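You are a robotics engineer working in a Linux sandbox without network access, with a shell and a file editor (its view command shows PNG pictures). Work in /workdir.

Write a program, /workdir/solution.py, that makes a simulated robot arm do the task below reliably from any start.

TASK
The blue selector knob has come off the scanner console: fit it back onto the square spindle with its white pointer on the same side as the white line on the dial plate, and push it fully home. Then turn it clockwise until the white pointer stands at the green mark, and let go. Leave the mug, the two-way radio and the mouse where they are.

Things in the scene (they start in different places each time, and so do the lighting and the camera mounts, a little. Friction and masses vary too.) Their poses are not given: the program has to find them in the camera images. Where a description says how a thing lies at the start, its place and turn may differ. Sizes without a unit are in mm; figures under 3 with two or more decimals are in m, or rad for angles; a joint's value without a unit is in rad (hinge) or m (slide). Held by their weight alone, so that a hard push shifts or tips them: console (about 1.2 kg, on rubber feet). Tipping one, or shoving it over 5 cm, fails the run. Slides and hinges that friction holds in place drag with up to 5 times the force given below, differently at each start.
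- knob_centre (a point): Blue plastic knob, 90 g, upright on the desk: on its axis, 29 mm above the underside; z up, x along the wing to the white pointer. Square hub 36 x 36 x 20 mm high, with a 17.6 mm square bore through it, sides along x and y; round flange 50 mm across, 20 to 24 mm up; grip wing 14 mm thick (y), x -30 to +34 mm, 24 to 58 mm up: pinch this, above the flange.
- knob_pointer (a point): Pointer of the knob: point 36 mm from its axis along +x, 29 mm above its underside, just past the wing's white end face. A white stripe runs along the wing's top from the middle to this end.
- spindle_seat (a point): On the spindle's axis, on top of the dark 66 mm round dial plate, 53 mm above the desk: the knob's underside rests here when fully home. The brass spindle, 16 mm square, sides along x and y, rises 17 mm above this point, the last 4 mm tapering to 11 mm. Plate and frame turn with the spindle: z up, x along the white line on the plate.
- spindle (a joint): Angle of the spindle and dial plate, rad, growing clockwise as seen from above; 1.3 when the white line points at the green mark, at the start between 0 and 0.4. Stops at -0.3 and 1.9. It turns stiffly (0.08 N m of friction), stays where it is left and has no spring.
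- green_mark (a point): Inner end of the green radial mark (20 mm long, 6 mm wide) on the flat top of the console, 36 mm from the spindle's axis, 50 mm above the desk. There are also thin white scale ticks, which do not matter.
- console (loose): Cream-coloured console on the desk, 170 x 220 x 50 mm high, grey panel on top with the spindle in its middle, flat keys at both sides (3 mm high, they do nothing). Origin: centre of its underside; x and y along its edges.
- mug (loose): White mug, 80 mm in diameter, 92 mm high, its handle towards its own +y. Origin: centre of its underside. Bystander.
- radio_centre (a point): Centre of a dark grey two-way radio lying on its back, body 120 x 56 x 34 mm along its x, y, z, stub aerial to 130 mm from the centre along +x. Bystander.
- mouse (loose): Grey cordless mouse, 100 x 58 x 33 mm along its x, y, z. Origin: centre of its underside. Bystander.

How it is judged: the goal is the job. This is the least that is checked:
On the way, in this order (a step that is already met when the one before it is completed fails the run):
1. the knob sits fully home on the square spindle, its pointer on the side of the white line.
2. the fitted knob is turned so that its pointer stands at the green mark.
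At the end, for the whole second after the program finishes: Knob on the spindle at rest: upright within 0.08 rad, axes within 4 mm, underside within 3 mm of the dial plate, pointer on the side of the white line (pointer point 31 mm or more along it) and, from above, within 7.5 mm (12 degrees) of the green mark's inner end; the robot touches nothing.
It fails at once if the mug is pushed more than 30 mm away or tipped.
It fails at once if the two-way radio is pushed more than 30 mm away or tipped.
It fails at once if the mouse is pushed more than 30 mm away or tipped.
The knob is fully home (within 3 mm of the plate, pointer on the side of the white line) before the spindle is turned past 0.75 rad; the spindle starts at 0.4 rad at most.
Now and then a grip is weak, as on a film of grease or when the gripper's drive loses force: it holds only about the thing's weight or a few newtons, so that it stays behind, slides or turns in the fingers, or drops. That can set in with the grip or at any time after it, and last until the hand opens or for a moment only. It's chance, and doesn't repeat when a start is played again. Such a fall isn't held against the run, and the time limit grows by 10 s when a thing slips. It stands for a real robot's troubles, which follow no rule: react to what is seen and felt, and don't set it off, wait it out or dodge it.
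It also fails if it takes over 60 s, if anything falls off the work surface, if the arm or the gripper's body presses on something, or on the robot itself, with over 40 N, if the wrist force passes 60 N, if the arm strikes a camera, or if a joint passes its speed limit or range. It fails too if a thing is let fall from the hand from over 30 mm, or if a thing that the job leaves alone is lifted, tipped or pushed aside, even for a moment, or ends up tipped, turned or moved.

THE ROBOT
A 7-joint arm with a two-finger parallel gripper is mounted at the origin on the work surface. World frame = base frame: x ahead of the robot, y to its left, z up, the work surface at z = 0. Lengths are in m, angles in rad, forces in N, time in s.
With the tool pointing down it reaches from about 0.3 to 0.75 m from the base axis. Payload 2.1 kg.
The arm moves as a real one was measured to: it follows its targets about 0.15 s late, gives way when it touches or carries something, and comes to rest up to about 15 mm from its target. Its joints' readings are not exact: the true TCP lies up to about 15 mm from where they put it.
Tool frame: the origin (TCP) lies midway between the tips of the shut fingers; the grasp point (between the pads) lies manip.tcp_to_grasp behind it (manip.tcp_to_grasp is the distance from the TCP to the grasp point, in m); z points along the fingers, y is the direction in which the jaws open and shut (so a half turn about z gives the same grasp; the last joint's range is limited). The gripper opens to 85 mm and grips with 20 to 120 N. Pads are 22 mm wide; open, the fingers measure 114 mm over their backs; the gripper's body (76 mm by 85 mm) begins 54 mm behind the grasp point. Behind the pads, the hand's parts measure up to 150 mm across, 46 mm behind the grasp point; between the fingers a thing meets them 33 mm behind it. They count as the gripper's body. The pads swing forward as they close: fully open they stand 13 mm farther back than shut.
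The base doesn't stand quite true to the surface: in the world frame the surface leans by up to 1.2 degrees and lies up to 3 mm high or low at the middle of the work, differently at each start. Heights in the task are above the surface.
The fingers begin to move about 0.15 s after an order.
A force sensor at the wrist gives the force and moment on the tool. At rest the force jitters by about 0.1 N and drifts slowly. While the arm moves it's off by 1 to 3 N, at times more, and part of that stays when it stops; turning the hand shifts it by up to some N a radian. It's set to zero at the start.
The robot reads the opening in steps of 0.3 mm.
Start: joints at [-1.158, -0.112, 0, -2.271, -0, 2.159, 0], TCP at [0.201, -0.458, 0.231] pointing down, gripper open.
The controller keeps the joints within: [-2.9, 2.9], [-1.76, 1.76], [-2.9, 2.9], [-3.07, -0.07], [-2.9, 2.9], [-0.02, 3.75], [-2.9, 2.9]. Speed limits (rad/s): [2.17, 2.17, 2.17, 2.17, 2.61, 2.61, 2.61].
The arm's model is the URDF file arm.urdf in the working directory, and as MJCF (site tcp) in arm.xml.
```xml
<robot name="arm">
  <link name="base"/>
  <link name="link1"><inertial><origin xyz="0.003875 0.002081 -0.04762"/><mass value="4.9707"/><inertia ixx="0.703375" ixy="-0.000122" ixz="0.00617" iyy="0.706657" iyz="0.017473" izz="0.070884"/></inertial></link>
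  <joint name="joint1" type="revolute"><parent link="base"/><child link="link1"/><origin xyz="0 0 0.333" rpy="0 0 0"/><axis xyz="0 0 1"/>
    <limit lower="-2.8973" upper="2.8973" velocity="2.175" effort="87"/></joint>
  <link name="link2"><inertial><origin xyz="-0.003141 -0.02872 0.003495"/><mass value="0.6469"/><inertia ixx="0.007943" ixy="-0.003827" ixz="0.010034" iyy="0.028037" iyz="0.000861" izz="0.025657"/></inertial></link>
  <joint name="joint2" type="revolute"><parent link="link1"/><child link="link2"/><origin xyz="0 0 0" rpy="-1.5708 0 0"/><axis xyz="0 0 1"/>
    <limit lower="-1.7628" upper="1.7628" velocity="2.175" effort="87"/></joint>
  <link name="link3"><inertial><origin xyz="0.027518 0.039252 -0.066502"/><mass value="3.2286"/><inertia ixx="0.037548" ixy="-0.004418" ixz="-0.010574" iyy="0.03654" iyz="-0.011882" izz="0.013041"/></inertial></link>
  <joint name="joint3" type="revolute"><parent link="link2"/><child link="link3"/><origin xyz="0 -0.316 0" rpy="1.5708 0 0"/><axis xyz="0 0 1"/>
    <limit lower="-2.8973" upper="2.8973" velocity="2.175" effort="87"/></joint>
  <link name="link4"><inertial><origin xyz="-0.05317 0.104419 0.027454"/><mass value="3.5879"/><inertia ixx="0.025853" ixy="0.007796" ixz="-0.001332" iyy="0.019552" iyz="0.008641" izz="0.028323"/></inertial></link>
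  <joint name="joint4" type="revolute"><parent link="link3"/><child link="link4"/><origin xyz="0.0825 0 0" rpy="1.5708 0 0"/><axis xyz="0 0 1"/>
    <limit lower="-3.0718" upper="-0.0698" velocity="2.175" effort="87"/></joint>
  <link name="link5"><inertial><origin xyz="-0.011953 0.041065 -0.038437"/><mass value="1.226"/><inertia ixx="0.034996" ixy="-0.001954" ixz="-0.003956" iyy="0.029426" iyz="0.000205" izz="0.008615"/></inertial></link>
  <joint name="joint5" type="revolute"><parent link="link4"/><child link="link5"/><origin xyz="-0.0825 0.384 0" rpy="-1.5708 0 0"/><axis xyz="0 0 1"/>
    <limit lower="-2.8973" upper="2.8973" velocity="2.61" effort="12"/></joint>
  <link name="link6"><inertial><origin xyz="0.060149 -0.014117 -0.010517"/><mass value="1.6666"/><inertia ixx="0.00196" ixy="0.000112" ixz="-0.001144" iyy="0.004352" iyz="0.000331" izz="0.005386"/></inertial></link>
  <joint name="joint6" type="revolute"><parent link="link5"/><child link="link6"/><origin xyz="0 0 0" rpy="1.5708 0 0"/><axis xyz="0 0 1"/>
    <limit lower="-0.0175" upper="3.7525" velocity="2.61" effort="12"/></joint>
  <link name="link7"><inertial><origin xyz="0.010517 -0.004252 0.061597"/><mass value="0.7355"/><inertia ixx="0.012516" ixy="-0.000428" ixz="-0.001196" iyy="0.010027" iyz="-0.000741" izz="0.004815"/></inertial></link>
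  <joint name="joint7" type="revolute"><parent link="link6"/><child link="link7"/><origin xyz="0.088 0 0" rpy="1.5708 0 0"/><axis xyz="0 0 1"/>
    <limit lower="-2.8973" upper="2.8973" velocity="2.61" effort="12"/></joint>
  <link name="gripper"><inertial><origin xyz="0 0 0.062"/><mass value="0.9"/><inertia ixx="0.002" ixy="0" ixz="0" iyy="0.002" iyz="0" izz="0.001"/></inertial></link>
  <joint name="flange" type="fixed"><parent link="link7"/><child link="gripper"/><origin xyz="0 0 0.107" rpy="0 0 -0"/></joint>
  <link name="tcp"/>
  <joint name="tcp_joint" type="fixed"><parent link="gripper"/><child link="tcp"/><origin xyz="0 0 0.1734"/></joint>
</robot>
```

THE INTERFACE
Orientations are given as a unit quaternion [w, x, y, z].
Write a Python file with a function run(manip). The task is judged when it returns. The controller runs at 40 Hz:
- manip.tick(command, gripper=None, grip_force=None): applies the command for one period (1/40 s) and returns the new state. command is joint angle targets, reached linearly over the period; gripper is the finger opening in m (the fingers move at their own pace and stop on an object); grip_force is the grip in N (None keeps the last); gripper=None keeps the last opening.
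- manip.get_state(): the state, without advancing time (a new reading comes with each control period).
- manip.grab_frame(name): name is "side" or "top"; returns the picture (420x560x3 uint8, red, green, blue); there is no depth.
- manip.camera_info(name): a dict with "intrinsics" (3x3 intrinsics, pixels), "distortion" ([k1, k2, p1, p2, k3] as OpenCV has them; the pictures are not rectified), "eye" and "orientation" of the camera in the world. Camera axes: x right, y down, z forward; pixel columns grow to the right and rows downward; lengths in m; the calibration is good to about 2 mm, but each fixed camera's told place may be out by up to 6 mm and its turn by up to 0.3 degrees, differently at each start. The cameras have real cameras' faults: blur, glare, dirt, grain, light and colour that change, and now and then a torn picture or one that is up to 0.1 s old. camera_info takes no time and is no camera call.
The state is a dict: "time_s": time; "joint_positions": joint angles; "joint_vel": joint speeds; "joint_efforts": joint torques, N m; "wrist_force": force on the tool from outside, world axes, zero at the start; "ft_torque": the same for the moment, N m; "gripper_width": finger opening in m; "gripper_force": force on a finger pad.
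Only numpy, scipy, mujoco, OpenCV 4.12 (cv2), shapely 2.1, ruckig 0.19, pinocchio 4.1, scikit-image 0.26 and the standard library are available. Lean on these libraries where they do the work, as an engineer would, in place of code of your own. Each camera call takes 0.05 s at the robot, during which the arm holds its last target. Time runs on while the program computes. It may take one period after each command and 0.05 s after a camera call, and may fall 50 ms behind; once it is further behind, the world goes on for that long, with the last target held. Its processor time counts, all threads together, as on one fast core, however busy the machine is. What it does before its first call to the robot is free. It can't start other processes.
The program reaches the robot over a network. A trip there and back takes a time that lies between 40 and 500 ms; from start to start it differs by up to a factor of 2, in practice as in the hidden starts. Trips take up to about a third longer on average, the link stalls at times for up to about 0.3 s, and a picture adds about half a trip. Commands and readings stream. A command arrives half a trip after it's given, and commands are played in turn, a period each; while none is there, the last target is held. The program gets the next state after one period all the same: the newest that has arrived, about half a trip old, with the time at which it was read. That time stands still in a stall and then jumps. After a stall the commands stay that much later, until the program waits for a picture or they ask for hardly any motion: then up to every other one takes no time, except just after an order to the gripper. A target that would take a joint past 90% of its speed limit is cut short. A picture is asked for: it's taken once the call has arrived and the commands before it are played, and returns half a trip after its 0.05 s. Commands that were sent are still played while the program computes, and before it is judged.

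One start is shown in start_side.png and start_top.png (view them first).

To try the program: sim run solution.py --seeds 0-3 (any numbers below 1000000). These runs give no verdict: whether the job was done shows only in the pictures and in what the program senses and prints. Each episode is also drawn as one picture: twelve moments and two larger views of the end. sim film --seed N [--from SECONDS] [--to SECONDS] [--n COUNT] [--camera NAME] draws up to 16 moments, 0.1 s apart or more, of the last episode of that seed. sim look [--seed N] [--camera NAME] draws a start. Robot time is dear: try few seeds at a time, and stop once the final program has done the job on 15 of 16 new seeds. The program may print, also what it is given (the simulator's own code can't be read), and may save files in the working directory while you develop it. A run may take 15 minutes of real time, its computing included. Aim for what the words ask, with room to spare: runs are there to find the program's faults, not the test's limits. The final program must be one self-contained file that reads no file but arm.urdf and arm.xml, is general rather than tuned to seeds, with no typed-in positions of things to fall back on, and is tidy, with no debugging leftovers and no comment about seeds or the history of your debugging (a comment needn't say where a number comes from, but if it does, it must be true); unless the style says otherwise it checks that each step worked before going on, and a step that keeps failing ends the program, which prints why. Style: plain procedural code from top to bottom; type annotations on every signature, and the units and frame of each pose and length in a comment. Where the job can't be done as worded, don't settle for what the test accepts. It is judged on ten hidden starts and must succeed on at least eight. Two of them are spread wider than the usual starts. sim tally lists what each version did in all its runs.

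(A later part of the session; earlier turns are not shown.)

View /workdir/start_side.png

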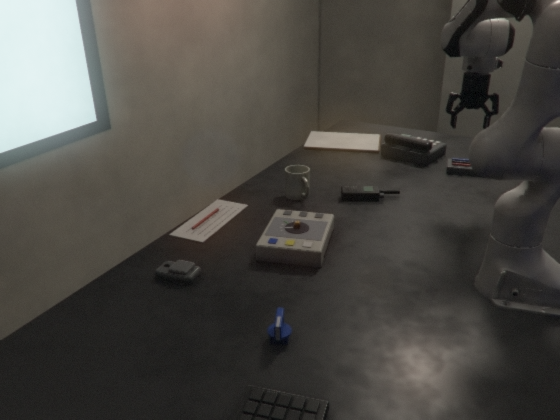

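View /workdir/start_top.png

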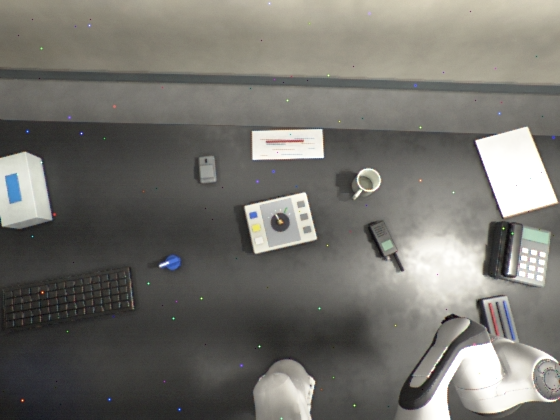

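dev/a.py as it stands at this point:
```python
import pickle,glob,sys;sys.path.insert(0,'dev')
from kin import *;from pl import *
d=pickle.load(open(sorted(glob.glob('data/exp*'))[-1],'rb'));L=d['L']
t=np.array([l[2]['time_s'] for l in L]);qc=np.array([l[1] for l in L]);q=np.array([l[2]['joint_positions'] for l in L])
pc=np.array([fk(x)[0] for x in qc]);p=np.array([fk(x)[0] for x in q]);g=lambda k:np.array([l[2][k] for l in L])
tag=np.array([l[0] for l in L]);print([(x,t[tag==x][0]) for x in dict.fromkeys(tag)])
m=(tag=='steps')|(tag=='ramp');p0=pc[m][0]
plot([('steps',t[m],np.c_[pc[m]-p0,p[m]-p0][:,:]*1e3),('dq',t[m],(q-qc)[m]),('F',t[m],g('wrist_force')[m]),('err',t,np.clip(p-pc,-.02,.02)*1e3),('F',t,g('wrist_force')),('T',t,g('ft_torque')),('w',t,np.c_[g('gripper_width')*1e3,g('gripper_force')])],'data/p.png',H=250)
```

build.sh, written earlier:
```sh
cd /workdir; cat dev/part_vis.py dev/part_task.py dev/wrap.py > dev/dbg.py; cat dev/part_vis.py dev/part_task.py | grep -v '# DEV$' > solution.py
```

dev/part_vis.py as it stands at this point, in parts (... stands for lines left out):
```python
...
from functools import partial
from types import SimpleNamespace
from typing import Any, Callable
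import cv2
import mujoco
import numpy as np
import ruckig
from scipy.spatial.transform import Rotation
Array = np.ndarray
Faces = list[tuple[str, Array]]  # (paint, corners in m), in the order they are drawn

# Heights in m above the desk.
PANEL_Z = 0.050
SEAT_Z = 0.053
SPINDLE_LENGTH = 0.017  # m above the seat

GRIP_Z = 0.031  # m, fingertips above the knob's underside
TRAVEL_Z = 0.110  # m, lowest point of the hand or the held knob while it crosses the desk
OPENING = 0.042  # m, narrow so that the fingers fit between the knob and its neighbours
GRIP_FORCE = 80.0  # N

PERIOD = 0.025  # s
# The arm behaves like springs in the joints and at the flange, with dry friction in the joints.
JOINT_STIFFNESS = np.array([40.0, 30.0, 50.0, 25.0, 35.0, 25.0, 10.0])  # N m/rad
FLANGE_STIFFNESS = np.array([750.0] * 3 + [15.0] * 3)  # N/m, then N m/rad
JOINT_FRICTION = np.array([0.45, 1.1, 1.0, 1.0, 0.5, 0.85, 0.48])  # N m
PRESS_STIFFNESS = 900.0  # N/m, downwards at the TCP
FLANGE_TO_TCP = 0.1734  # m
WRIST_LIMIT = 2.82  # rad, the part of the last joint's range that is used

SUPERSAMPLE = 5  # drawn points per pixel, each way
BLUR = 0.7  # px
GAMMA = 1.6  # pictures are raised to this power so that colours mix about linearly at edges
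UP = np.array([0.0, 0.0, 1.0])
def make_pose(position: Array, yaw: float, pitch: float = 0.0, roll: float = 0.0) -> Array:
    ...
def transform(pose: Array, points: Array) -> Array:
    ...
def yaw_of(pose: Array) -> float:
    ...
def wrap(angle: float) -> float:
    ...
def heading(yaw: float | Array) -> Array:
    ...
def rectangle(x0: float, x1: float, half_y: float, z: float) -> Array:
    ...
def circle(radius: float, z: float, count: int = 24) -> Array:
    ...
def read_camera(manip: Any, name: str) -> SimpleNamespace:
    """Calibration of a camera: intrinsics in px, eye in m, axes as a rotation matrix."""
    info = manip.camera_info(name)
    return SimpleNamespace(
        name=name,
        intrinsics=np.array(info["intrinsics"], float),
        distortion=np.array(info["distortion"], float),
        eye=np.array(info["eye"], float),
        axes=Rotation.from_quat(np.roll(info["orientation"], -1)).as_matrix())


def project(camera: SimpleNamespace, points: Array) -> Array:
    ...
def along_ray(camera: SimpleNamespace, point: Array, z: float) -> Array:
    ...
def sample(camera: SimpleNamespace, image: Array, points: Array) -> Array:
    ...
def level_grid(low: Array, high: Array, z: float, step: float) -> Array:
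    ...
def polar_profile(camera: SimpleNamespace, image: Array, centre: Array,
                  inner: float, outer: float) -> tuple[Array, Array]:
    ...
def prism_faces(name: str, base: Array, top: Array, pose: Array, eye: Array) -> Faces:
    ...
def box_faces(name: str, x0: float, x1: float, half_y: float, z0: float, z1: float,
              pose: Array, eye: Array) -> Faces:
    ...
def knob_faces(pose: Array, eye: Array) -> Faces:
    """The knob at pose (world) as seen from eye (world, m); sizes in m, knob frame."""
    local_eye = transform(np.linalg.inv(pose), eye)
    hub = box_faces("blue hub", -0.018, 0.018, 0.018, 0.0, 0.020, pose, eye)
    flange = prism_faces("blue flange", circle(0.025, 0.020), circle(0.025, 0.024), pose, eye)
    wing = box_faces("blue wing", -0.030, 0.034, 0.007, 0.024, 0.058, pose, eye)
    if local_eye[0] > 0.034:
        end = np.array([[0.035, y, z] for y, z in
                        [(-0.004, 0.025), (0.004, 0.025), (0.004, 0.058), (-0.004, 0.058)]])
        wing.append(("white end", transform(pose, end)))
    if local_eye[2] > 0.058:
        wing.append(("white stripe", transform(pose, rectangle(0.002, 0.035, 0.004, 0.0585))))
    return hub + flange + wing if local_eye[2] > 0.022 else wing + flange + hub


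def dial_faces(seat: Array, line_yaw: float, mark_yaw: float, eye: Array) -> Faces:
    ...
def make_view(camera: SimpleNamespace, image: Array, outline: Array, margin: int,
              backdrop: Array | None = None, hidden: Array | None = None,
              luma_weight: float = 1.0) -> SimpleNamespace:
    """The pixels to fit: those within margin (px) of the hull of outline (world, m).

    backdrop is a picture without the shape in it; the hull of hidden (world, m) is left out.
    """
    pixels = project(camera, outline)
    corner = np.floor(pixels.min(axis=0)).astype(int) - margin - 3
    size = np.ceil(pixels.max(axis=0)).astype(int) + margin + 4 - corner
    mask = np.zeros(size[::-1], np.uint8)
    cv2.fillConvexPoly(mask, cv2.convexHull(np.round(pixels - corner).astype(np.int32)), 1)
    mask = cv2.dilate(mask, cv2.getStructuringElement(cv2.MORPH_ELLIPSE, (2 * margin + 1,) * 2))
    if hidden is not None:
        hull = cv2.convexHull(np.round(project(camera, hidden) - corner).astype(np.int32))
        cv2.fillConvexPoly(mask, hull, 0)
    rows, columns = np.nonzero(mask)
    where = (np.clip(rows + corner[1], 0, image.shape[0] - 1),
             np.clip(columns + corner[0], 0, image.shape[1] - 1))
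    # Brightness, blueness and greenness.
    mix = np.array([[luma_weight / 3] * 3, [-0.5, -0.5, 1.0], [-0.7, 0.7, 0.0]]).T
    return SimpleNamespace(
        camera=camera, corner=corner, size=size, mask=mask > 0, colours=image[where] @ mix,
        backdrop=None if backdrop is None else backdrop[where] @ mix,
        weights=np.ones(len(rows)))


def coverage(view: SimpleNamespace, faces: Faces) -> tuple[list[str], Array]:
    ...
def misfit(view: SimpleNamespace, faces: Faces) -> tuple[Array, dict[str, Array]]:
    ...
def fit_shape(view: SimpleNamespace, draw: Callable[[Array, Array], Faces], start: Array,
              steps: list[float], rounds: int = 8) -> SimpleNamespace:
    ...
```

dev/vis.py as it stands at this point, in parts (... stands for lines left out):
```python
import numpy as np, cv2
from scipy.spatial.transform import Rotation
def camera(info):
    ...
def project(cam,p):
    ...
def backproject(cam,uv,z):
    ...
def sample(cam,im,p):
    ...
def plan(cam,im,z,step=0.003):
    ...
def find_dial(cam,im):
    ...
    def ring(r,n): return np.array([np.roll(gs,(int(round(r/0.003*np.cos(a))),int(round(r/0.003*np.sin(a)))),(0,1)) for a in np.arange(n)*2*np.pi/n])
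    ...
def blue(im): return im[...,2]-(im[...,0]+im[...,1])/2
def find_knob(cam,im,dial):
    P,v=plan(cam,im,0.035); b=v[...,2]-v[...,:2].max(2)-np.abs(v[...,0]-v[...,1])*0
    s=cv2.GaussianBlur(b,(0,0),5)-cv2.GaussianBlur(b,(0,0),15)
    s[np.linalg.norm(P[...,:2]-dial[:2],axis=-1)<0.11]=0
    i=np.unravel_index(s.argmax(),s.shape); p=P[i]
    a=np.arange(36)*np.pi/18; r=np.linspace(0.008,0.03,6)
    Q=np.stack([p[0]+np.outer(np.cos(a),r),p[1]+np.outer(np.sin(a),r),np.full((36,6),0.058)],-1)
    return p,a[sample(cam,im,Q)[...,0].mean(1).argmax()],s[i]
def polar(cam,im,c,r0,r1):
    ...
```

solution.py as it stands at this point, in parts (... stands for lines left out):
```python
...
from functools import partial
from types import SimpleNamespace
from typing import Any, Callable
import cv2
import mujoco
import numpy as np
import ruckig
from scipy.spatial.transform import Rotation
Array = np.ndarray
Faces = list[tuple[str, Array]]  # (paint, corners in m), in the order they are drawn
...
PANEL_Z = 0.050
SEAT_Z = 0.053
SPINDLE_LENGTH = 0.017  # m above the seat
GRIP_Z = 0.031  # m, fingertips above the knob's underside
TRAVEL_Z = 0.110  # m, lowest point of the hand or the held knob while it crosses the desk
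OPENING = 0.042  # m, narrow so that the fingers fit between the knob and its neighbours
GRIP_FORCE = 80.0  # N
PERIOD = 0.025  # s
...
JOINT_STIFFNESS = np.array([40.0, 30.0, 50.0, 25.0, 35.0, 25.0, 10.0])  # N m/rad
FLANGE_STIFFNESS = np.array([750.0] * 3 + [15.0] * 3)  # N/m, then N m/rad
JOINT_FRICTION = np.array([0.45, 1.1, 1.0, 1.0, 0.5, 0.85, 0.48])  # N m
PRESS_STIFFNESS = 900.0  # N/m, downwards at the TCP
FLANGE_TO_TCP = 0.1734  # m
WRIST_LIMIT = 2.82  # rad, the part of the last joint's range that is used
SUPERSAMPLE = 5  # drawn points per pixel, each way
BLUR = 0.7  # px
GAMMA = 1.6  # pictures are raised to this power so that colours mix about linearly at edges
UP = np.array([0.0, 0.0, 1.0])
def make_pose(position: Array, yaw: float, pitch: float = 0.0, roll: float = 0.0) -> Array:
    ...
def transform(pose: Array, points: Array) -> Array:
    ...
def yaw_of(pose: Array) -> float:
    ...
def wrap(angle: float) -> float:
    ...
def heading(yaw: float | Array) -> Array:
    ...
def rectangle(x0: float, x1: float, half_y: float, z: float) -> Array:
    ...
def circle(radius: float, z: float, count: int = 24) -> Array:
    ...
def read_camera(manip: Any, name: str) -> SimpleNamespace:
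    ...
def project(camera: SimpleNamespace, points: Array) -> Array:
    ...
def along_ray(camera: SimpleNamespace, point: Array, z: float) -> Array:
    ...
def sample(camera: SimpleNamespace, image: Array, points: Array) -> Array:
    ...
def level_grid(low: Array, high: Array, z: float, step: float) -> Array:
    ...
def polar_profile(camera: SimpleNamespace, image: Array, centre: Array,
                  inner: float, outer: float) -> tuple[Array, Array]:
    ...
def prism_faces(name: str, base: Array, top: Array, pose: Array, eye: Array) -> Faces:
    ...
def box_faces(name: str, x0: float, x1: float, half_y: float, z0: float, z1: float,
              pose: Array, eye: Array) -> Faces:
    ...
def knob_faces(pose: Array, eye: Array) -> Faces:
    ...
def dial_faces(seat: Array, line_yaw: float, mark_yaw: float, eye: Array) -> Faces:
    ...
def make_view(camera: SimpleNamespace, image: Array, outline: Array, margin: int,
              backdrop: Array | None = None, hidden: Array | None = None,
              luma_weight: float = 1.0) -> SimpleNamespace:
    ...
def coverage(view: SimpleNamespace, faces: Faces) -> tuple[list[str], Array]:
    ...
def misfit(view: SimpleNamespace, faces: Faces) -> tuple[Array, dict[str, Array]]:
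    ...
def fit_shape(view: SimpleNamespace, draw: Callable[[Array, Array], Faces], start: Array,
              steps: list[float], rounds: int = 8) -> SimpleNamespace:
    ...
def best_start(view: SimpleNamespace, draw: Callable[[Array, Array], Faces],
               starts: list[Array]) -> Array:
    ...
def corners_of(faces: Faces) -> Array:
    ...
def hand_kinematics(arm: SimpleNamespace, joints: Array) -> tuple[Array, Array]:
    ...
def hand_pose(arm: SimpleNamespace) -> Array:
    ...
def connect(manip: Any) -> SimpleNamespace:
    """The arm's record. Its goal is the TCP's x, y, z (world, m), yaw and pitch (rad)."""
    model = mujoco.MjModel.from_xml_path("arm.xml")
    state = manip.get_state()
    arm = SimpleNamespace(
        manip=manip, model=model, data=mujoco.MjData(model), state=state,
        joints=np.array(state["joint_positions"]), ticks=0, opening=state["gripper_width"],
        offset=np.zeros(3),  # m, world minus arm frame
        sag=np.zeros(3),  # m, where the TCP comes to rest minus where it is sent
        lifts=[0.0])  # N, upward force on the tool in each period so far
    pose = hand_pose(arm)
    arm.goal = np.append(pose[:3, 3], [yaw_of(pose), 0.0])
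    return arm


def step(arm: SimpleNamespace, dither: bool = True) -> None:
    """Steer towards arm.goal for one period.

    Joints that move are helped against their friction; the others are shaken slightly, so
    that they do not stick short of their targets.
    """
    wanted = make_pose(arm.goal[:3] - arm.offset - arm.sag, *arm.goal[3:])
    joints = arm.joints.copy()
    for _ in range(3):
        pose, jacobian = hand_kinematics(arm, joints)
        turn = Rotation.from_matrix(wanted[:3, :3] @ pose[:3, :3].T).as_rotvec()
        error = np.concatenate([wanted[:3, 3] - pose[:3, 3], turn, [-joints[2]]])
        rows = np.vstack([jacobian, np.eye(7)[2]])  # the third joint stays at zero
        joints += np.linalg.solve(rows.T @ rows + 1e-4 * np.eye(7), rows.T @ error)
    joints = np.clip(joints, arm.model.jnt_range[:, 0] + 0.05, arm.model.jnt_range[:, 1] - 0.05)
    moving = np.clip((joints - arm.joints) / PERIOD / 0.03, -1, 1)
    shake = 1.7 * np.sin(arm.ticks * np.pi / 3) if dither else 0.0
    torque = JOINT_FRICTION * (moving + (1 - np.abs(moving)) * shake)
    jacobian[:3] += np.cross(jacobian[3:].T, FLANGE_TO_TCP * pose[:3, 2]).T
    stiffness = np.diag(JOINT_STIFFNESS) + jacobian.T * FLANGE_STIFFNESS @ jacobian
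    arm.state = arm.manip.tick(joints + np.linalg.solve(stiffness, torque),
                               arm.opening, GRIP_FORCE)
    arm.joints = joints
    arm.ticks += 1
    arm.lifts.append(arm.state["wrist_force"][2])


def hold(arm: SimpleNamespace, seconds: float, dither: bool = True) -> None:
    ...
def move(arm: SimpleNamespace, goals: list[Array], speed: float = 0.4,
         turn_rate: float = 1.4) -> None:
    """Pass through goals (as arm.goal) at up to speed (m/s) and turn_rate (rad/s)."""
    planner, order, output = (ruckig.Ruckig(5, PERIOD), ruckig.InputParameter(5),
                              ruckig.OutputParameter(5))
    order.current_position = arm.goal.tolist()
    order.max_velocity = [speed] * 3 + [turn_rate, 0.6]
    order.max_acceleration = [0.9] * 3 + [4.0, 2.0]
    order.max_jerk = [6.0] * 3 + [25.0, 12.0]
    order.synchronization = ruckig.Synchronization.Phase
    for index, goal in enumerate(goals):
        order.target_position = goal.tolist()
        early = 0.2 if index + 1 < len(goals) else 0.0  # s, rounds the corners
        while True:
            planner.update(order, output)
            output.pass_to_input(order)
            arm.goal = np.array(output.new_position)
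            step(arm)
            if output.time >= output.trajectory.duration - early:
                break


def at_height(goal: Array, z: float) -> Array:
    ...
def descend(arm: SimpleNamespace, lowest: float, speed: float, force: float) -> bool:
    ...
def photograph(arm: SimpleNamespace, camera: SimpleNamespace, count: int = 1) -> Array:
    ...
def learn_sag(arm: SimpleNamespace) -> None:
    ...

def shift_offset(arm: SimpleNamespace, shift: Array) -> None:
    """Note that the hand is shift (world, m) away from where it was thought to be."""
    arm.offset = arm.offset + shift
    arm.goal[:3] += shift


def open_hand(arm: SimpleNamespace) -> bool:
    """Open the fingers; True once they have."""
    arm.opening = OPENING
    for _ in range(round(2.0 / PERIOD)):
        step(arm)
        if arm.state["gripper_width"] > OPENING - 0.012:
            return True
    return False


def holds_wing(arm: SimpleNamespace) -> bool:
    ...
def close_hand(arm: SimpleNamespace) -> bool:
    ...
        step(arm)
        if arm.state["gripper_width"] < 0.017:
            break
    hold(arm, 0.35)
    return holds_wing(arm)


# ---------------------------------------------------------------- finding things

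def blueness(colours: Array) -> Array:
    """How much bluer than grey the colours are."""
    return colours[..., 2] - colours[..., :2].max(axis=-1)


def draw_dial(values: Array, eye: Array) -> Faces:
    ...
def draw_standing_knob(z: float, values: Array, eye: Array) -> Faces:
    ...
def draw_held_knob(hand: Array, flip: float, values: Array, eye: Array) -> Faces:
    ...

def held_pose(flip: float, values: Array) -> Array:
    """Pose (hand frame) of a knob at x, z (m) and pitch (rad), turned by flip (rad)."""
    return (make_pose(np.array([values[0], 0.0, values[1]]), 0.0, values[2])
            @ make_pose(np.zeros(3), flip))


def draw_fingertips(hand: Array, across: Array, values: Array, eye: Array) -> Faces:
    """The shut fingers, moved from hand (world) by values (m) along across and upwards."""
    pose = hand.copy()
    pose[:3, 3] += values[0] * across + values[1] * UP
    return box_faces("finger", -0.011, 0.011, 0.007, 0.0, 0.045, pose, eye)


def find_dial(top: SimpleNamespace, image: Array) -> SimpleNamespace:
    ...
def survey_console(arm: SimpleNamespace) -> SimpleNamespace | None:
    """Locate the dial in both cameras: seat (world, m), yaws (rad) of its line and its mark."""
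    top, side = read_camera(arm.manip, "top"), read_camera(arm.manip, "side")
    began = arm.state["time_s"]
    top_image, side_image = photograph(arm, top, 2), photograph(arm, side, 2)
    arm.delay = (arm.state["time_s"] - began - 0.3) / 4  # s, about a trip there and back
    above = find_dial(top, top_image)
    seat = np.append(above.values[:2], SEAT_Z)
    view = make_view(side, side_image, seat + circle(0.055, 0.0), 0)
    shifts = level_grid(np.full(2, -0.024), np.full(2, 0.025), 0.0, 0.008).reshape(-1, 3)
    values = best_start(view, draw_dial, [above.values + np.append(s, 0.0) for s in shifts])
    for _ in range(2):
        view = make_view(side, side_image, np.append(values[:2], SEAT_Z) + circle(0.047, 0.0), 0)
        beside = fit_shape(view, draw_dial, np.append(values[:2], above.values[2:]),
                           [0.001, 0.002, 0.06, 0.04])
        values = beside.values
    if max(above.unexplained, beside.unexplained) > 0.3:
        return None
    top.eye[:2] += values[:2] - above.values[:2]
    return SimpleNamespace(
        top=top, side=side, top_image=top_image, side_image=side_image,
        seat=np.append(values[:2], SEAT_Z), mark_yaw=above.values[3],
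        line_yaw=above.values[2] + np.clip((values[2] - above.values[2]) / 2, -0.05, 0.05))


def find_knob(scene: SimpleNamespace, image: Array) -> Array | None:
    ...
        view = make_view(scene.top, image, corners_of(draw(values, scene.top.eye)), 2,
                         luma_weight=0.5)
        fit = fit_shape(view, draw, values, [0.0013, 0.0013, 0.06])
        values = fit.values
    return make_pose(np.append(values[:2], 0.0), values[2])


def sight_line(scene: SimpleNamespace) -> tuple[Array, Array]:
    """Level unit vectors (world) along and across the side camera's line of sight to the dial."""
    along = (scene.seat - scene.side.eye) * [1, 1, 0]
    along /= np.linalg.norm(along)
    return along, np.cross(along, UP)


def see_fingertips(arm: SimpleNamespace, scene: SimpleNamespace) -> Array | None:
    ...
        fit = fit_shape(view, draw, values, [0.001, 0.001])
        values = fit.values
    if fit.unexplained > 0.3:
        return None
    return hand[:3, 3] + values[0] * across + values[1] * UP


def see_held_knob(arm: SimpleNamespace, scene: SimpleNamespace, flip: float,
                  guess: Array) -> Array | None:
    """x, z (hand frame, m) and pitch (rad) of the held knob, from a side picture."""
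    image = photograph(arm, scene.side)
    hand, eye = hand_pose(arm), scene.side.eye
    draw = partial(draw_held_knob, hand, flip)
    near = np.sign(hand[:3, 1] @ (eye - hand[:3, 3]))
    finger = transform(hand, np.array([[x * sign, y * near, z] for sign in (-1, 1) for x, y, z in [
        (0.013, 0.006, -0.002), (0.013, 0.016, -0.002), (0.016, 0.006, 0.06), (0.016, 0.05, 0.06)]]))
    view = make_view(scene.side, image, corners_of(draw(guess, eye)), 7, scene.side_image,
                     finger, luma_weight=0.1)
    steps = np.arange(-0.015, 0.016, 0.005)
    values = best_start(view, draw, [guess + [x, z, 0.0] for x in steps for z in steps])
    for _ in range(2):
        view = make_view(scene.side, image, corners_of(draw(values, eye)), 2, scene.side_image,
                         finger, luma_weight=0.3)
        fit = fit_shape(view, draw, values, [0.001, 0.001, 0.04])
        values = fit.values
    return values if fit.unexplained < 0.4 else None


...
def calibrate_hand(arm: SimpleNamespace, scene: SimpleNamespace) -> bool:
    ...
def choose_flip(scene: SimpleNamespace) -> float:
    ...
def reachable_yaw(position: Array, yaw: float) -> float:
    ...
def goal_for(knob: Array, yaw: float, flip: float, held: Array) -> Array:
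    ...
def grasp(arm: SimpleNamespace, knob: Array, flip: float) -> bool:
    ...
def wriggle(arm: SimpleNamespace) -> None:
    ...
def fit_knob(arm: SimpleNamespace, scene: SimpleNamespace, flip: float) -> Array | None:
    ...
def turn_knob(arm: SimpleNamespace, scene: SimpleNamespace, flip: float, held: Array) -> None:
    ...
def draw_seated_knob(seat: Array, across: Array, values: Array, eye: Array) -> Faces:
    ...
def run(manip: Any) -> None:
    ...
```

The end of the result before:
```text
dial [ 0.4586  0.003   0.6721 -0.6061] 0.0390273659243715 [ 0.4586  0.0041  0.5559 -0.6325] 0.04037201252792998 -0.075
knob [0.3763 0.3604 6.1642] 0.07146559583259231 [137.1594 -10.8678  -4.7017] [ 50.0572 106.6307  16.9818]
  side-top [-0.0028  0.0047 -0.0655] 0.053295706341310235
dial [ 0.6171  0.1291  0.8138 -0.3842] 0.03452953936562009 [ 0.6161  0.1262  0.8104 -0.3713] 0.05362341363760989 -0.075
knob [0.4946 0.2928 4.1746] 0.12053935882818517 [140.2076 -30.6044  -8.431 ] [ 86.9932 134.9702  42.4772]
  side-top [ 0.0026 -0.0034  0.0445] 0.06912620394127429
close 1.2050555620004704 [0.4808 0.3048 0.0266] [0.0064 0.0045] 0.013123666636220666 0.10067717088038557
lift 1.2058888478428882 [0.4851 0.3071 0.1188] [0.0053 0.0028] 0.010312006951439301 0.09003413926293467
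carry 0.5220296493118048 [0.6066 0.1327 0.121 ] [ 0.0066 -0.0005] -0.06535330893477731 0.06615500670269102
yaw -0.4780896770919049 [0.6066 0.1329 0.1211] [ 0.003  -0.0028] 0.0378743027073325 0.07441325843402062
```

```bash
cd /workdir; python3 - <<'E'
s=open('dev/part_vis.py').read()
a=s.index('    if local_eye[0] > 0.034:');b=s.index('    if local_eye[2] > 0.058:')
s=s[:a]+'''    end = [("white end", corners) for _, corners in
           box_faces("end", 0.034, 0.0355, 0.005, 0.025, 0.058, pose, eye)]
    wing = wing + end if local_eye[0] > 0.034 else end + wing
'''+s[b:]
s=s.replace('OPENING = 0.042','OPENING = 0.048')
s=s.replace('''
GRIP_Z =''','''CONSOLE_HALF_SIZE = np.array([0.085, 0.110])  # m, along its own x and y
MARK_ON_CONSOLE = -0.65  # rad, yaw of the green mark from the console's x axis

GRIP_Z =''')
s=s.replace('''GRIP_FORCE = 80.0  # N
''','''GRIP_FORCE = 80.0  # N
HOME_FORCE = 12.0  # N, pushes the knob home
POINTER_TOLERANCE = 0.1  # rad
ATTEMPTS = 4
LAST_START = 51.0  # s, no further attempt is begun after this
''')
open('dev/part_vis.py','w').write(s)

s=open('dev/part_task.py').read()
s=s.replace('''def step(arm: SimpleNamespace, dither: bool = True) -> None:''','''def step(arm: SimpleNamespace, dither: bool = True) -> None:''')
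s=s.replace('''         turn_rate: float = 1.4) -> None:''','''         turn_rate: float = 1.4, dither: bool = True) -> None:''').replace('''            arm.goal = np.array(output.new_position)
            step(arm)''','''            arm.goal = np.array(output.new_position)
            step(arm, dither)''')
s=s.replace('''        offset=np.zeros(3),''','''        delay=0.0,  # s, about a trip over the network and back
        offset=np.zeros(3),''')
s=s.replace('''    arm.delay = (arm.state["time_s"] - began - 0.3) / 4  # s, about a trip there and back''','''    arm.delay = float(np.clip((arm.state["time_s"] - began - 0.3) / 4, 0.1, 0.6))''')
a=s.index('def open_hand');b=s.index('# ---------------------------------------------------------------- finding things')
s=s[:a]+'''def press(arm: SimpleNamespace, force: float) -> None:
    """Press down on what is being touched with about force (N)."""
    move(arm, [at_height(arm.goal, hand_pose(arm)[2, 3] - force / PRESS_STIFFNESS)], dither=False)


def open_hand(arm: SimpleNamespace) -> bool:
    """Open the fingers; True once they have."""
    arm.opening = OPENING
    for _ in range(round(2.0 / PERIOD)):
        step(arm, dither=False)
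        if arm.state["gripper_width"] > OPENING - 0.012:
            return True
    return False


def holds_wing(arm: SimpleNamespace) -> bool:
    """Whether the fingers stand about as far apart as the wing is thick."""
    return 0.010 < arm.state["gripper_width"] < 0.017


def grips_firmly(arm: SimpleNamespace) -> bool:
    """Whether the fingers hold the wing with most of the force that was asked for."""
    return holds_wing(arm) and arm.state["gripper_force"] > 0.6 * GRIP_FORCE


def close_hand(arm: SimpleNamespace) -> bool:
    """Shut the fingers on the standing knob, afresh if the grip is weak; True if it is firm."""
    for _ in range(3):
        if arm.opening == 0.0 and not open_hand(arm):
            return False
        arm.opening = 0.0
        for _ in range(round(1.5 / PERIOD)):
            step(arm)
            if arm.state["gripper_width"] < 0.017:
                break
        hold(arm, 0.35, dither=False)
        print("close", arm.state["time_s"], arm.state["gripper_force"], arm.state["gripper_width"])  # DEV
        if grips_firmly(arm) or arm.state["gripper_width"] < 0.010:
            break
    return grips_firmly(arm)


'''+s[b:]
a=s.index('def find_knob');b=s.index('def sight_line')
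s=s[:a]+'''def support_height(scene: SimpleNamespace, point: Array) -> float:
    """Height (m) of the dial plate, the console or the desk under a world point (m)."""
    console = make_pose(scene.seat, scene.mark_yaw - MARK_ON_CONSOLE)
    local = transform(np.linalg.inv(console), point)[:2]
    if np.linalg.norm(local) < 0.033:
        return SEAT_Z
    return PANEL_Z if np.all(np.abs(local) < CONSOLE_HALF_SIZE) else 0.0


def find_knob(scene: SimpleNamespace, image: Array) -> Array | None:
    """Pose (world) of the upright knob in a top picture; None if it shows none."""
    grid = level_grid(np.array([0.2, -0.58]), np.array([0.85, 0.58]), 0.035, 0.003)
    blue = blueness(sample(scene.top, image, grid))
    # The console has a blue key, so on it only blue that has come since the start counts.
    before = cv2.dilate(blueness(sample(scene.top, scene.top_image, grid)), np.ones((5, 5)))
    near = np.linalg.norm(grid[..., :2] - scene.seat[:2], axis=-1) < 0.115
    blue[near] = np.maximum(blue - before, 0)[near] + np.median(blue)
    score = cv2.GaussianBlur(blue, (0, 0), 5) - cv2.GaussianBlur(blue, (0, 0), 15)
    centre = grid[np.unravel_index(score.argmax(), score.shape)]
    z = support_height(scene, along_ray(scene.top, centre, PANEL_Z + 0.035))
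    centre = along_ray(scene.top, centre, z + 0.035)
    draw = partial(draw_standing_knob, z)
    backdrop = scene.top_image if z > 0 else None
    view = make_view(scene.top, image, centre + circle(0.042, 0.0), 1, backdrop, luma_weight=0.5)
    values = best_start(view, draw, [np.append(centre[:2] + 0.005 * heading(yaw)[:2], yaw)
                                     for yaw in np.arange(24) * np.pi / 12])
    for _ in range(2):
        view = make_view(scene.top, image, corners_of(draw(values, scene.top.eye)), 2, backdrop,
                         luma_weight=0.5)
        fit = fit_shape(view, draw, values, [0.0013, 0.0013, 0.06])
        values = fit.values
    stripe, wing = fit.colours["white stripe"], fit.colours["blue wing top"]
    print("knob", z, values, fit.unexplained, stripe, wing)  # DEV
    dev_view(view, draw(values, scene.top.eye))  # DEV
    if fit.unexplained > 0.35 or stripe[0] < wing[0] or stripe[1] > wing[1] / 2:
        return None
    return make_pose(np.append(values[:2], z), values[2])


'''+s[b:]
a=s.index('def see_held_knob');
s=s[:a]+'''def see_held_knob(arm: SimpleNamespace, scene: SimpleNamespace, guess: Array) -> Array | None:
    """x, z (hand frame, m) and pitch (rad) of the held knob, from a side picture."""
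    eye = scene.side.eye
    for _ in range(2):
        image = photograph(arm, scene.side)
        if not holds_wing(arm):
            return None
        hand = hand_pose(arm)
        draw = partial(draw_held_knob, hand, scene.flip)
        near = np.sign(hand[:3, 1] @ (eye - hand[:3, 3]))
        finger = transform(hand, np.concatenate([FINGER_OUTLINE * [side, near, 1]
                                                 for side in (-1, 1)]))
        view = make_view(scene.side, image, corners_of(draw(guess, eye)), 9, scene.side_image,
                         finger, luma_weight=0.1)
        values = best_start(view, draw, [guess + [x, z, 0.0]
                                         for x in np.arange(-0.015, 0.016, 0.005)
                                         for z in np.arange(-0.020, 0.016, 0.005)])
        for _ in range(2):
            view = make_view(scene.side, image, corners_of(draw(values, eye)), 2,
                             scene.side_image, finger, luma_weight=0.3)
            fit = fit_shape(view, draw, values, [0.001, 0.001, 0.04])
            values = fit.values
        print("held", arm.state["time_s"], values, fit.unexplained, (hand @ held_pose(scene.flip, values))[:3, 3] - scene.seat, arm.state["gripper_force"], arm.state["wrist_force"])  # DEV
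        dev_view(view, draw(values, eye))  # DEV
        if fit.unexplained < 0.35 and abs(values[2]) < 0.5:
            return values
    return None


def look_again(arm: SimpleNamespace, scene: SimpleNamespace) -> Array | None:
    """Pose (world) of the knob, with the arm out of the way; None if it is not seen upright."""
    knob = find_knob(scene, photograph(arm, scene.top, 2))
    if knob is None or np.linalg.norm(knob[:3, 3] - scene.seat) > 0.008:
        return knob
    # It is over the spindle: the side camera tells how far down.
    image, eye = photograph(arm, scene.side, 2), scene.side.eye
    draw = partial(draw_knob_on_axis, scene.seat, sight_line(scene)[1])
    starts = [np.array([0.0, z, yaw_of(knob)]) for z in np.linspace(0, SPINDLE_LENGTH, 4)]
    view = make_view(scene.side, image, corners_of(draw(starts[1], eye)), 6, scene.side_image,
                     luma_weight=0.1)
    values = best_start(view, draw, starts)
    view = make_view(scene.side, image, corners_of(draw(values, eye)), 2, scene.side_image,
                     luma_weight=0.3)
    fit = fit_shape(view, draw, values, [0.001, 0.001, 0.03])
    dev_view(view, draw(fit.values, eye))  # DEV
    print("final", fit.values[:2], knob[:3, 3] - scene.seat, wrap(fit.values[2] - scene.mark_yaw), wrap(yaw_of(knob) - scene.mark_yaw), fit.unexplained)  # DEV
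    return make_pose(knob[:3, 3] + fit.values[1] * UP, (yaw_of(knob) + fit.values[2]) / 2)


# ---------------------------------------------------------------- the steps of the job

def calibrate_hand(arm: SimpleNamespace, scene: SimpleNamespace) -> bool:
    """Find arm.offset: the side camera gives a ray to the fingertips, a touch their height."""
    across = sight_line(scene)[1]
    spot = scene.seat + 0.058 * across  # on the panel, clear of the plate
    goal = np.append(spot, [reachable_yaw(spot, scene.line_yaw - scene.flip), 0.0])
    arm.opening = 0.0
    move(arm, [at_height(goal, TRAVEL_Z + 0.015), at_height(goal, PANEL_Z + 0.028)])
    hold(arm, 0.4)
    tip = see_fingertips(arm, scene)
    if tip is None:
        return False
    learn_sag(arm)
    believed = hand_pose(arm)[:3, 3]
    move(arm, [arm.goal - np.append(across * (across @ (tip - believed)), [0.0, 0.0])])
    if not descend(arm, PANEL_Z - 0.03, 0.02, 5.0):
        return False
    hold(arm, 0.15, dither=False)
    height = PANEL_Z + believed[2] - hand_pose(arm)[2, 3]
    shift = along_ray(scene.side, tip, height) - believed
    print("offset", arm.state["time_s"], shift, arm.sag)  # DEV
    if np.linalg.norm(shift) > 0.04:
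        return False
    shift_offset(arm, shift)
    move(arm, [at_height(arm.goal, PANEL_Z + 0.02)])
    return True


def choose_flip(seat: Array, line_yaw: float) -> float:
    """Turn (0 or pi, rad) of the knob in the hand that leaves the wrist most room at the dial."""
    midway = line_yaw - 0.55 - np.arctan2(seat[1], seat[0])
    return 0.0 if abs(wrap(midway)) < np.pi / 2 else np.pi


def reachable_yaw(position: Array, yaw: float) -> float:
    """The hand's yaw (rad) nearest to yaw that the wrist can take at position (world, m).

    Where the two differ, the closing jaws turn the knob into line.
    """
    bearing = np.arctan2(position[1], position[0])
    return bearing + np.clip(wrap(yaw - bearing), -WRIST_LIMIT, WRIST_LIMIT)


def goal_for(scene: SimpleNamespace, position: Array, yaw: float, held: Array) -> Array:
    """The goal that puts the held knob upright at position (world, m) and yaw (rad)."""
    yaw = reachable_yaw(position, yaw - scene.flip)
    pitch = -held[2] if abs(held[2]) > 0.08 else 0.0
    reach = transform(make_pose(np.zeros(3), yaw, pitch), np.array([held[0], 0.0, held[1]]))
    return np.append(position - reach, [yaw, pitch])


def travel(arm: SimpleNamespace, goal: Array, clear: float, speed: float = 0.4) -> None:
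    """Go up to TCP height clear (world, m), across at up to speed (m/s), and down to goal."""
    move(arm, [at_height(arm.goal, max(clear, arm.goal[2])), at_height(goal, clear), goal], speed)


def grasp(arm: SimpleNamespace, scene: SimpleNamespace, knob: Array) -> bool:
    """Pinch the wing of the knob that stands at the given pose (world)."""
    goal = goal_for(scene, knob[:3, 3], yaw_of(knob), USUAL_HOLD)
    arm.opening = OPENING
    travel(arm, at_height(goal, knob[2, 3] + 0.072), max(TRAVEL_Z, knob[2, 3] + 0.08))
    hold(arm, 0.2)
    for aside in (0.0, 0.012, -0.012):  # m, along the jaws, should a finger land on something
        beside = goal + np.append(aside * heading(goal[3] + np.pi / 2), [0.0, 0.0])
        move(arm, [at_height(arm.goal, knob[2, 3] + 0.072), at_height(beside, knob[2, 3] + 0.072)])
        if not descend(arm, goal[2], 0.04, 0.0):
            return close_hand(arm)
        print("blocked", hand_pose(arm)[:3, 3] - goal[:3])  # DEV
        if hand_pose(arm)[2, 3] < goal[2] + 0.010:  # on the flange
            arm.goal[2] += 0.006
            return close_hand(arm)
    return False


def put_back(arm: SimpleNamespace, scene: SimpleNamespace, knob: Array) -> None:
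    """Stand the held knob down at the pose (world) that it was taken from."""
    goal = goal_for(scene, knob[:3, 3], yaw_of(knob), USUAL_HOLD)
    travel(arm, at_height(goal, goal[2] + 0.03), TRAVEL_Z + GRIP_Z, 0.3)
    hold(arm, 0.2)
    descend(arm, goal[2] - 0.012, 0.03, 0.0)


def wriggle(arm: SimpleNamespace) -> None:
    """Circle (5 mm) and twist (0.12 rad) a little, so that the spindle's taper finds the bore."""
    centre = arm.goal.copy()
    for phase in np.arange(0, 1, PERIOD / 1.2):
        size, angle = np.sqrt(np.sin(np.pi * phase)), 4 * np.pi * phase
        arm.goal = centre + size * np.array(
            [0.005 * np.cos(angle), 0.005 * np.sin(angle), 0.0, 0.12 * np.sin(angle / 2), 0.0])
        step(arm)
    arm.goal = centre


def push_home(arm: SimpleNamespace, scene: SimpleNamespace,
              held: Array) -> tuple[bool, Array | None]:
    """Push the held knob down; returns whether it is seen to be home, and how it is held.

    What the knob rests on, plate or spindle top, has a known height, which refines arm.offset.
    """
    home = goal_for(scene, scene.seat, scene.line_yaw, held)[2]
    descend(arm, home - 0.022, 0.02, 7.0)
    hold(arm, 0.3)
    print("touch", hand_pose(arm)[2, 3] - home)  # DEV
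    if hand_pose(arm)[2, 3] > home + 0.005:
        wriggle(arm)
        hold(arm, arm.delay)
    press(arm, HOME_FORCE)
    hold(arm, 0.2)
    held = see_held_knob(arm, scene, held)
    if held is None:
        return False, None
    seen = (hand_pose(arm) @ held_pose(scene.flip, held))[:3, 3]
    on_plate = along_ray(scene.side, seen, SEAT_Z)
    print("under", on_plate - scene.seat)  # DEV
    if np.linalg.norm(on_plate - scene.seat) < 0.005:
        shift_offset(arm, scene.seat - seen)
        return True, held
    if seen[2] > SEAT_Z + SPINDLE_LENGTH / 2:
        shift_offset(arm, along_ray(scene.side, seen, SEAT_Z + SPINDLE_LENGTH) - seen)
    return False, held


def fit_knob(arm: SimpleNamespace, scene: SimpleNamespace) -> Array | None:
    """Carry the gripped knob to the spindle and push it home; returns how it is then held."""
    held = USUAL_HOLD
    move(arm, [at_height(arm.goal, max(arm.goal[2] + 0.02, TRAVEL_Z + GRIP_Z))], 0.2)
    if not grips_firmly(arm):
        return None
    hover = goal_for(scene, scene.seat + (SPINDLE_LENGTH + 0.025) * UP, scene.line_yaw, held)
    travel(arm, hover, TRAVEL_Z + GRIP_Z, 0.3)
    for _ in range(4):
        hold(arm, 0.4)
        held = see_held_knob(arm, scene, held)
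        if held is None:
            return None
        learn_sag(arm)
        above = goal_for(scene, scene.seat + (SPINDLE_LENGTH + 0.007) * UP, scene.line_yaw, held)
        move(arm, [at_height(above, max(arm.goal[2], above[2])), above])
        hold(arm, 0.3)
        is_home, held = push_home(arm, scene, held)
        if is_home or held is None:
            return held
        hover = goal_for(scene, scene.seat + (SPINDLE_LENGTH + 0.012) * UP, scene.line_yaw, held)
        move(arm, [at_height(arm.goal, hover[2]), hover])
    return None


def turn_knob(arm: SimpleNamespace, scene: SimpleNamespace, held: Array) -> None:
    """Turn the seated knob to the mark, pressing it lightly onto the plate."""
    if not grips_firmly(arm):
        press(arm, 0.0)
        close_hand(arm)
    goal = goal_for(scene, scene.seat - 6.0 / PRESS_STIFFNESS * UP, scene.mark_yaw, held)
    move(arm, [goal], turn_rate=0.8, dither=False)
    hold(arm, arm.delay + 0.2, dither=False)
    print("turn", wrap(goal[3] - yaw_of(hand_pose(arm))), arm.state["gripper_width"], arm.state["gripper_force"], arm.state["ft_torque"])  # DEV
    goal[3] += np.clip(wrap(goal[3] - yaw_of(hand_pose(arm))), -0.1, 0.1)
    move(arm, [goal], dither=False)
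    hold(arm, 0.2, dither=False)


def let_go(arm: SimpleNamespace, park: Array) -> bool:
    """Open the hand and withdraw to the goal park; False if the fingers do not open."""
    press(arm, 0.0)
    hold(arm, 0.1, dither=False)
    if not open_hand(arm):
        return False
    move(arm, [at_height(arm.goal, max(arm.goal[2], 0.16)), park])
    hold(arm, 0.2, dither=False)
    return True


def is_on_spindle(scene: SimpleNamespace, knob: Array) -> bool:
    """Whether the knob (world pose) is over the spindle, pointing where the line can be."""
    offset = knob[:3, 3] - scene.seat
    return (np.linalg.norm(offset[:2]) < 0.005 and offset[2] < 0.012
            and -0.7 < wrap(yaw_of(knob) - scene.mark_yaw) < scene.line_yaw - scene.mark_yaw + 0.3)


def is_done(scene: SimpleNamespace, knob: Array) -> bool:
    """Whether the knob (world pose) is fully home with its pointer at the mark."""
    return (is_on_spindle(scene, knob) and knob[2, 3] < SEAT_Z + 0.0025
            and abs(wrap(yaw_of(knob) - scene.mark_yaw)) < POINTER_TOLERANCE)


def attempt(arm: SimpleNamespace, scene: SimpleNamespace, knob: Array) -> str:
    """Grip, fit and turn the knob that is at the given pose (world); returns how far it got."""
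    if not grasp(arm, scene, knob):
        return "the wing could not be gripped firmly"
    if is_on_spindle(scene, knob):
        is_home, held = push_home(arm, scene, USUAL_HOLD)
        if not is_home:
            return "the knob would not go fully home"
    else:
        held = fit_knob(arm, scene)
        if held is None and not holds_wing(arm):
            return "the knob slipped out of the fingers"
        if held is None:
            put_back(arm, scene, knob)
            return "the grip was weak or the knob would not go onto the spindle"
    turn_knob(arm, scene, held)
    return "the knob was turned, but is not home with its pointer at the mark"


def run(manip: Any) -> None:
    """Do the job, and print how it ended."""
    arm = connect(manip)
    park = arm.goal.copy()  # the arm starts out of both cameras' way
    scene = survey_console(arm) or survey_console(arm)
    if scene is None:
        print("Stopped: the console's dial was not found in the pictures.")
        return
    knob = find_knob(scene, scene.top_image)
    if knob is None:
        knob = look_again(arm, scene)
    if knob is None:
        print("Stopped: the knob was not found in the pictures.")
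        return
    if not (calibrate_hand(arm, scene) or calibrate_hand(arm, scene)):
        print("Stopped: the fingertips could not be located on the console.")
        return
    for number in range(1, ATTEMPTS + 1):
        outcome = attempt(arm, scene, knob)
        if not let_go(arm, park):
            print("Stopped: the fingers do not open.")
            return
        knob = look_again(arm, scene)
        if knob is None:
            knob = look_again(arm, scene)
        if knob is not None and is_done(scene, knob):
            error = np.degrees(abs(wrap(yaw_of(knob) - scene.mark_yaw)))
            print(f"Done: the knob is home, its pointer {error:.1f} degrees from the mark.")
            return
        print(f"Attempt {number}: {outcome}.")
        if knob is None:
            print("Stopped: the knob is not seen standing upright.")
            return
        if arm.state["time_s"] > LAST_START:
            break
    print("Stopped: out of attempts or time.")
'''
s=s.replace('''def draw_fingertips''','''def draw_knob_on_axis(seat: Array, across: Array, values: Array, eye: Array) -> Faces:
    """The knob moved from seat (world, m) along across and upwards (m), and its yaw (rad)."""
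    return knob_faces(make_pose(seat + values[0] * across + values[1] * UP, values[2]), eye)


def draw_fingertips''')
s=s.replace('''    return SimpleNamespace(
        top=top, side=side, top_image=top_image, side_image=side_image,
        seat=np.append(values[:2], SEAT_Z), mark_yaw=above.values[3],
        line_yaw=above.values[2] + np.clip((values[2] - above.values[2]) / 2, -0.05, 0.05))''','''    seat = np.append(values[:2], SEAT_Z)
    line_yaw = above.values[2] + np.clip((values[2] - above.values[2]) / 2, -0.05, 0.05)
    return SimpleNamespace(
        top=top, side=side, top_image=top_image, side_image=side_image, seat=seat,
        line_yaw=line_yaw, mark_yaw=above.values[3], flip=choose_flip(seat, line_yaw))''')
open('dev/part_task.py','w').write(s)
s=open('dev/part_vis.py').read()
s=s.replace('''TRAVEL_Z =''','''USUAL_HOLD = np.array([0.0, -GRIP_Z, 0.0])  # the knob's x, z (hand frame, m) and pitch (rad)
# Corners (hand frame, m) that enclose half of one finger as it grips the wing.
FINGER_OUTLINE = np.array([[0.013, 0.006, -0.002], [0.013, 0.016, -0.002],
                           [0.016, 0.006, 0.060], [0.016, 0.050, 0.060]])
TRAVEL_Z =''')
open('dev/part_vis.py','w').write(s)
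E
sh dev/build.sh; sim run dev/dbg.py --seeds 3-8
```

```text
seed 3: ran (27.85 s, 0.82 s of it while the program computed)
  peaks (forces smoothed over 0.04 s; joint_speed as a share of its limit): {'wrist_N': 17.58, 'joint_speed': 0.61}
  printed:
    dial [ 0.4585  0.003   0.6678 -0.6068] 0.04113056475424819 [ 0.4586  0.004   0.5586 -0.6338] 0.04017878644700987 0.172925
    knob 0.0 [0.3763 0.3603 6.1683] 0.06668789833468505 [135.6158  -7.2721  -3.907 ] [ 47.7606 102.1473  16.0766]
    tips [ 0.0066 -0.0009] 0.04337944854930147
    offset 6.45 [-0.0068 -0.0005  0.0002] [ 0.     -0.0003 -0.0034]
    close 11.7 80.34746646881104 0.0127
    held 15.3083 [ 0.0004 -0.0369 -0.0204] 0.05991844826560079 [-0.0004  0.001   0.0357] 83.09457421302795 [-0.7237 -0.2538 -1.0803]
    touch -0.0002638098786108961
    held 18.9167 [ 0.0004 -0.036  -0.0184] 0.06290466542295164 [ 0.0022 -0.0006  0.0004] 85.67970156669617 [-5.7201 -1.0621 16.6133]
    under [ 0.0025 -0.0013  0.    ]
    turn -0.03476982215508784 0.012446 84.69315648078918 [0.6638 1.0958 0.3024]
    knob 0.053 [0.4586 0.0053 5.7027] 0.11594164444545103 [133.4445  -9.0554  -3.0139] [ 57.1251 108.6902   9.1498]
    final [ 0.0012 -0.0006] [-0.      0.0013  0.    ] 0.03534492342994611 0.0262563929723294 0.04941145849157297
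    Done: the knob is home, its pointer 1.8 degrees from the mark.
    data/run_18144.pkl
seed 4: ran (26.76 s, 0.97 s of it while the program computed)
  peaks (forces smoothed over 0.04 s; joint_speed as a share of its limit): {'wrist_N': 7.38, 'joint_speed': 0.54}
  printed:
    dial [ 0.5565  0.0072  0.1153 -0.9174] 0.06011985833630056 [ 0.5591  0.0149  0.1136 -0.9115] 0.05660927083631317 0.139575
    knob 0.0 [ 0.4924 -0.1781  6.2368] 0.04929020804723705 [132.8324 -13.7429  -4.0944] [ 66.6051 112.6535  17.8802]
    tips [ 0.0058 -0.0143] 0.10677607179681801
    offset 6.0833 [-0.0091  0.0066 -0.0092] [ 0.0009 -0.     -0.0038]
    close 10.7833 81.01664543151855 0.0127
    held 13.8417 [ 0.0031 -0.0335  0.0326] 0.051377358829765254 [0.0023 0.0006 0.0388] 80.6816017627716 [ 1.1494 -0.2917 -1.092 ]
    touch 0.014441367719737058
    held 18.2917 [ 0.0039 -0.0334 -0.0166] 0.059228081644933754 [ 0.002  -0.0038 -0.0021] 80.94398260116577 [ 1.0775 -2.2394  0.0925]
    under [ 0.0003 -0.0002  0.    ]
    turn -0.026707705986035446 0.0127 81.10482573509216 [ 0.1619 -0.9804  0.0749]
    knob 0.053 [0.5587 0.0148 5.4169] 0.08727740652713997 [96.0068  6.6834 -0.7791] [33.5392 68.7861 13.4328]
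    final [ 0.0008 -0.0011] [-0.0004 -0.0001  0.    ] 0.03446993470975768 0.051025215340696484 0.060799424029664643
    Done: the knob is home, its pointer 2.4 degrees from the mark.
    data/run_68718.pkl
seed 5: ran (3.41 s, 0.63 s of it while the program computed)
  peaks (forces smoothed over 0.04 s; joint_speed as a share of its limit): {'wrist_N': 0.36, 'joint_speed': 0.01}
  printed:
    dial [ 0.598  -0.0349  0.5166 -0.7934] 0.0396504940114003 [ 0.5985 -0.0308  0.5159 -0.773 ] 0.10138889852671441 0.158325
    knob 0.0 [ 0.6334 -0.2114  5.4475] 0.2926491730897416 [ 70.0069 157.3849  33.6808] [ 68.6903 144.3971  23.7744]
    knob 0.0 [ 0.633  -0.2099  5.4206] 0.30315392516090073 [ 68.1567 154.917   30.7623] [ 61.8927 146.4545  22.136 ]
    Stopped: the knob was not found in the pictures.
    data/run_18892.pkl
seed 6: ran (27.53 s, 0.85 s of it while the program computed)
  peaks (forces smoothed over 0.04 s; joint_speed as a share of its limit): {'wrist_N': 14.67, 'joint_speed': 0.53}
  printed:
    dial [ 0.5731  0.0722  0.1993 -0.7179] 0.02634045820184664 [ 0.5799  0.065   0.1999 -0.7249] 0.056133319845251675 0.14792500000000003
    knob 0.0 [ 0.4444 -0.3354  5.5178] 0.0654050113927584 [136.6176 -21.5513   2.4451] [ 67.3319 142.276   21.3205]
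    tips [ 0.0068 -0.006 ] 0.15271313362117367
    offset 6.0167 [-0.0041 -0.0072 -0.0083] [ 0.0009  0.0003 -0.0038]
    close 11.2167 81.03149056434631 0.012446
    held 14.975 [ 0.0019 -0.0338  0.0132] 0.07775527385861608 [-0.0004  0.0006  0.039 ] 80.71134567260742 [-1.2914 -0.1248 -0.6019]
    touch -0.002000141495402008
    held 18.8833 [ 0.0023 -0.0329 -0.0143] 0.11771006733102359 [ 0.0019 -0.0002 -0.0011] 82.77135372161865 [-4.5106 -1.2176 13.4833]
    under [0.0009 0.0016 0.    ]
    turn -0.026574547741046395 0.012446 81.77390456199646 [0.0844 0.2599 0.124 ]
    knob 0.053 [0.579  0.0646 5.669 ] 0.12113318664114692 [137.7679 -28.7558  -4.122 ] [ 67.7068 137.134   21.7591]
    final [ 0.0005 -0.0004] [-0.001  -0.0004  0.    ] 0.034281531439926294 0.1036903168438803 0.054834372965837694
    Done: the knob is home, its pointer 4.0 degrees from the mark.
    data/run_58344.pkl
seed 7: ran (26.87 s, 0.88 s of it while the program computed)
  peaks (forces smoothed over 0.04 s; joint_speed as a share of its limit): {'wrist_N': 15.66, 'joint_speed': 0.55}
  printed:
    dial [ 0.6014  0.0445  0.3558 -0.7971] 0.037742446442603265 [ 0.6103  0.0434  0.3403 -0.8147] 0.051844148525207925 0.13542500000000002
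    knob 0.0 [0.5367 0.3786 1.6159] 0.09981946002316411 [134.8213 -20.517   -1.0203] [ 61.9545 142.4588  23.8329]
    tips [ 0.0024 -0.0083] 0.037676389696126494
    offset 5.8083 [-0.0027  0.0001 -0.0076] [ 0.0006  0.0005 -0.004 ]
    close 10.9583 78.55512142181396 0.012954
    held 14.5167 [ 0.004  -0.0265  0.0162] 0.06148148170621621 [0.0019 0.0008 0.0459] 78.20007562637329 [-1.1372  0.1677 -1.2894]
    touch 0.000605552501460091
    held 18.15 [ 0.0043 -0.0265 -0.0087] 0.06861125540216895 [ 0.0014 -0.      0.0004] 80.57449579238892 [-6.4114 -1.184  14.0167]
    under [ 0.0018 -0.0006  0.    ]
    turn -0.027548861178782857 0.01397 8.991229848470539 [ 0.1488 -0.1858  0.1087]
    knob 0.053 [0.6113 0.0437 5.5304] 0.09380401724635218 [132.8137 -14.7273  -6.2178] [ 65.57   126.7096  20.6194]
    final [ 0.0007 -0.001 ] [0.001  0.0004 0.    ] 0.051289765802561504 0.04437427242690095 0.0962093053090897
    Done: the knob is home, its pointer 2.7 degrees from the mark.
    data/run_70782.pkl
seed 8: ran (28.54 s, 0.98 s of it while the program computed)
  peaks (forces smoothed over 0.04 s; joint_speed as a share of its limit): {'wrist_N': 11.06, 'joint_speed': 0.6}
  printed:
    dial [ 0.6027 -0.0111  0.4609 -0.4626] 0.07848259204370343 [ 0.6011 -0.0177  0.4254 -0.4754] 0.053379515190250394 0.18332500000000002
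    knob 0.0 [ 0.4607 -0.3173  5.213 ] 0.07140080736568623 [123.9625   4.2151  -2.8691] [36.4322 76.4681 10.4663]
    tips [ 0.0101 -0.0036] 0.04586482894153108
    offset 6.375 [-0.0072 -0.0085 -0.0057] [ 0.0001  0.0005 -0.0039]
    close 11.6667 79.94853973388672 0.0127
    held 15.2417 [ 0.0026 -0.0317  0.018 ] 0.029115541386343775 [0.0019 0.0012 0.0406] 79.77497577667236 [ 1.305   0.1477 -0.9436]
    touch 0.015523022506532036
    held 19.7333 [ 0.0021 -0.0321  0.0085] 0.075007824917801 [ 0.0019 -0.0015 -0.0011] 80.38615822792053 [ 1.0982 -0.005   3.4841]
    under [0.0009 0.0005 0.    ]
    turn -0.03473151664438845 0.0127 80.28324723243713 [ 0.6862 -0.0369  0.2586]
    knob 0.053 [ 0.6018 -0.0163  5.9107] 0.09679591233579783 [125.8897   6.0152  -3.0334] [36.3912 77.8238  9.6827]
    final [-0.0013 -0.0013] [0.0007 0.0014 0.    ] 0.016292256782695524 0.09011981075174669 0.05808950345937554
    Done: the knob is home, its pointer 3.0 degrees from the mark.
    data/run_18577.pkl
seed 3 drawn, picture: /workdir/pics/film_14_3.png
seed 4 drawn, picture: /workdir/pics/film_14_4.png
seed 5 drawn, picture: /workdir/pics/film_14_5.png
seed 6 drawn, picture: /workdir/pics/film_14_6.png
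seed 7 drawn, picture: /workdir/pics/film_14_7.png
seed 8 drawn, picture: /workdir/pics/film_14_8.png
6 run
```

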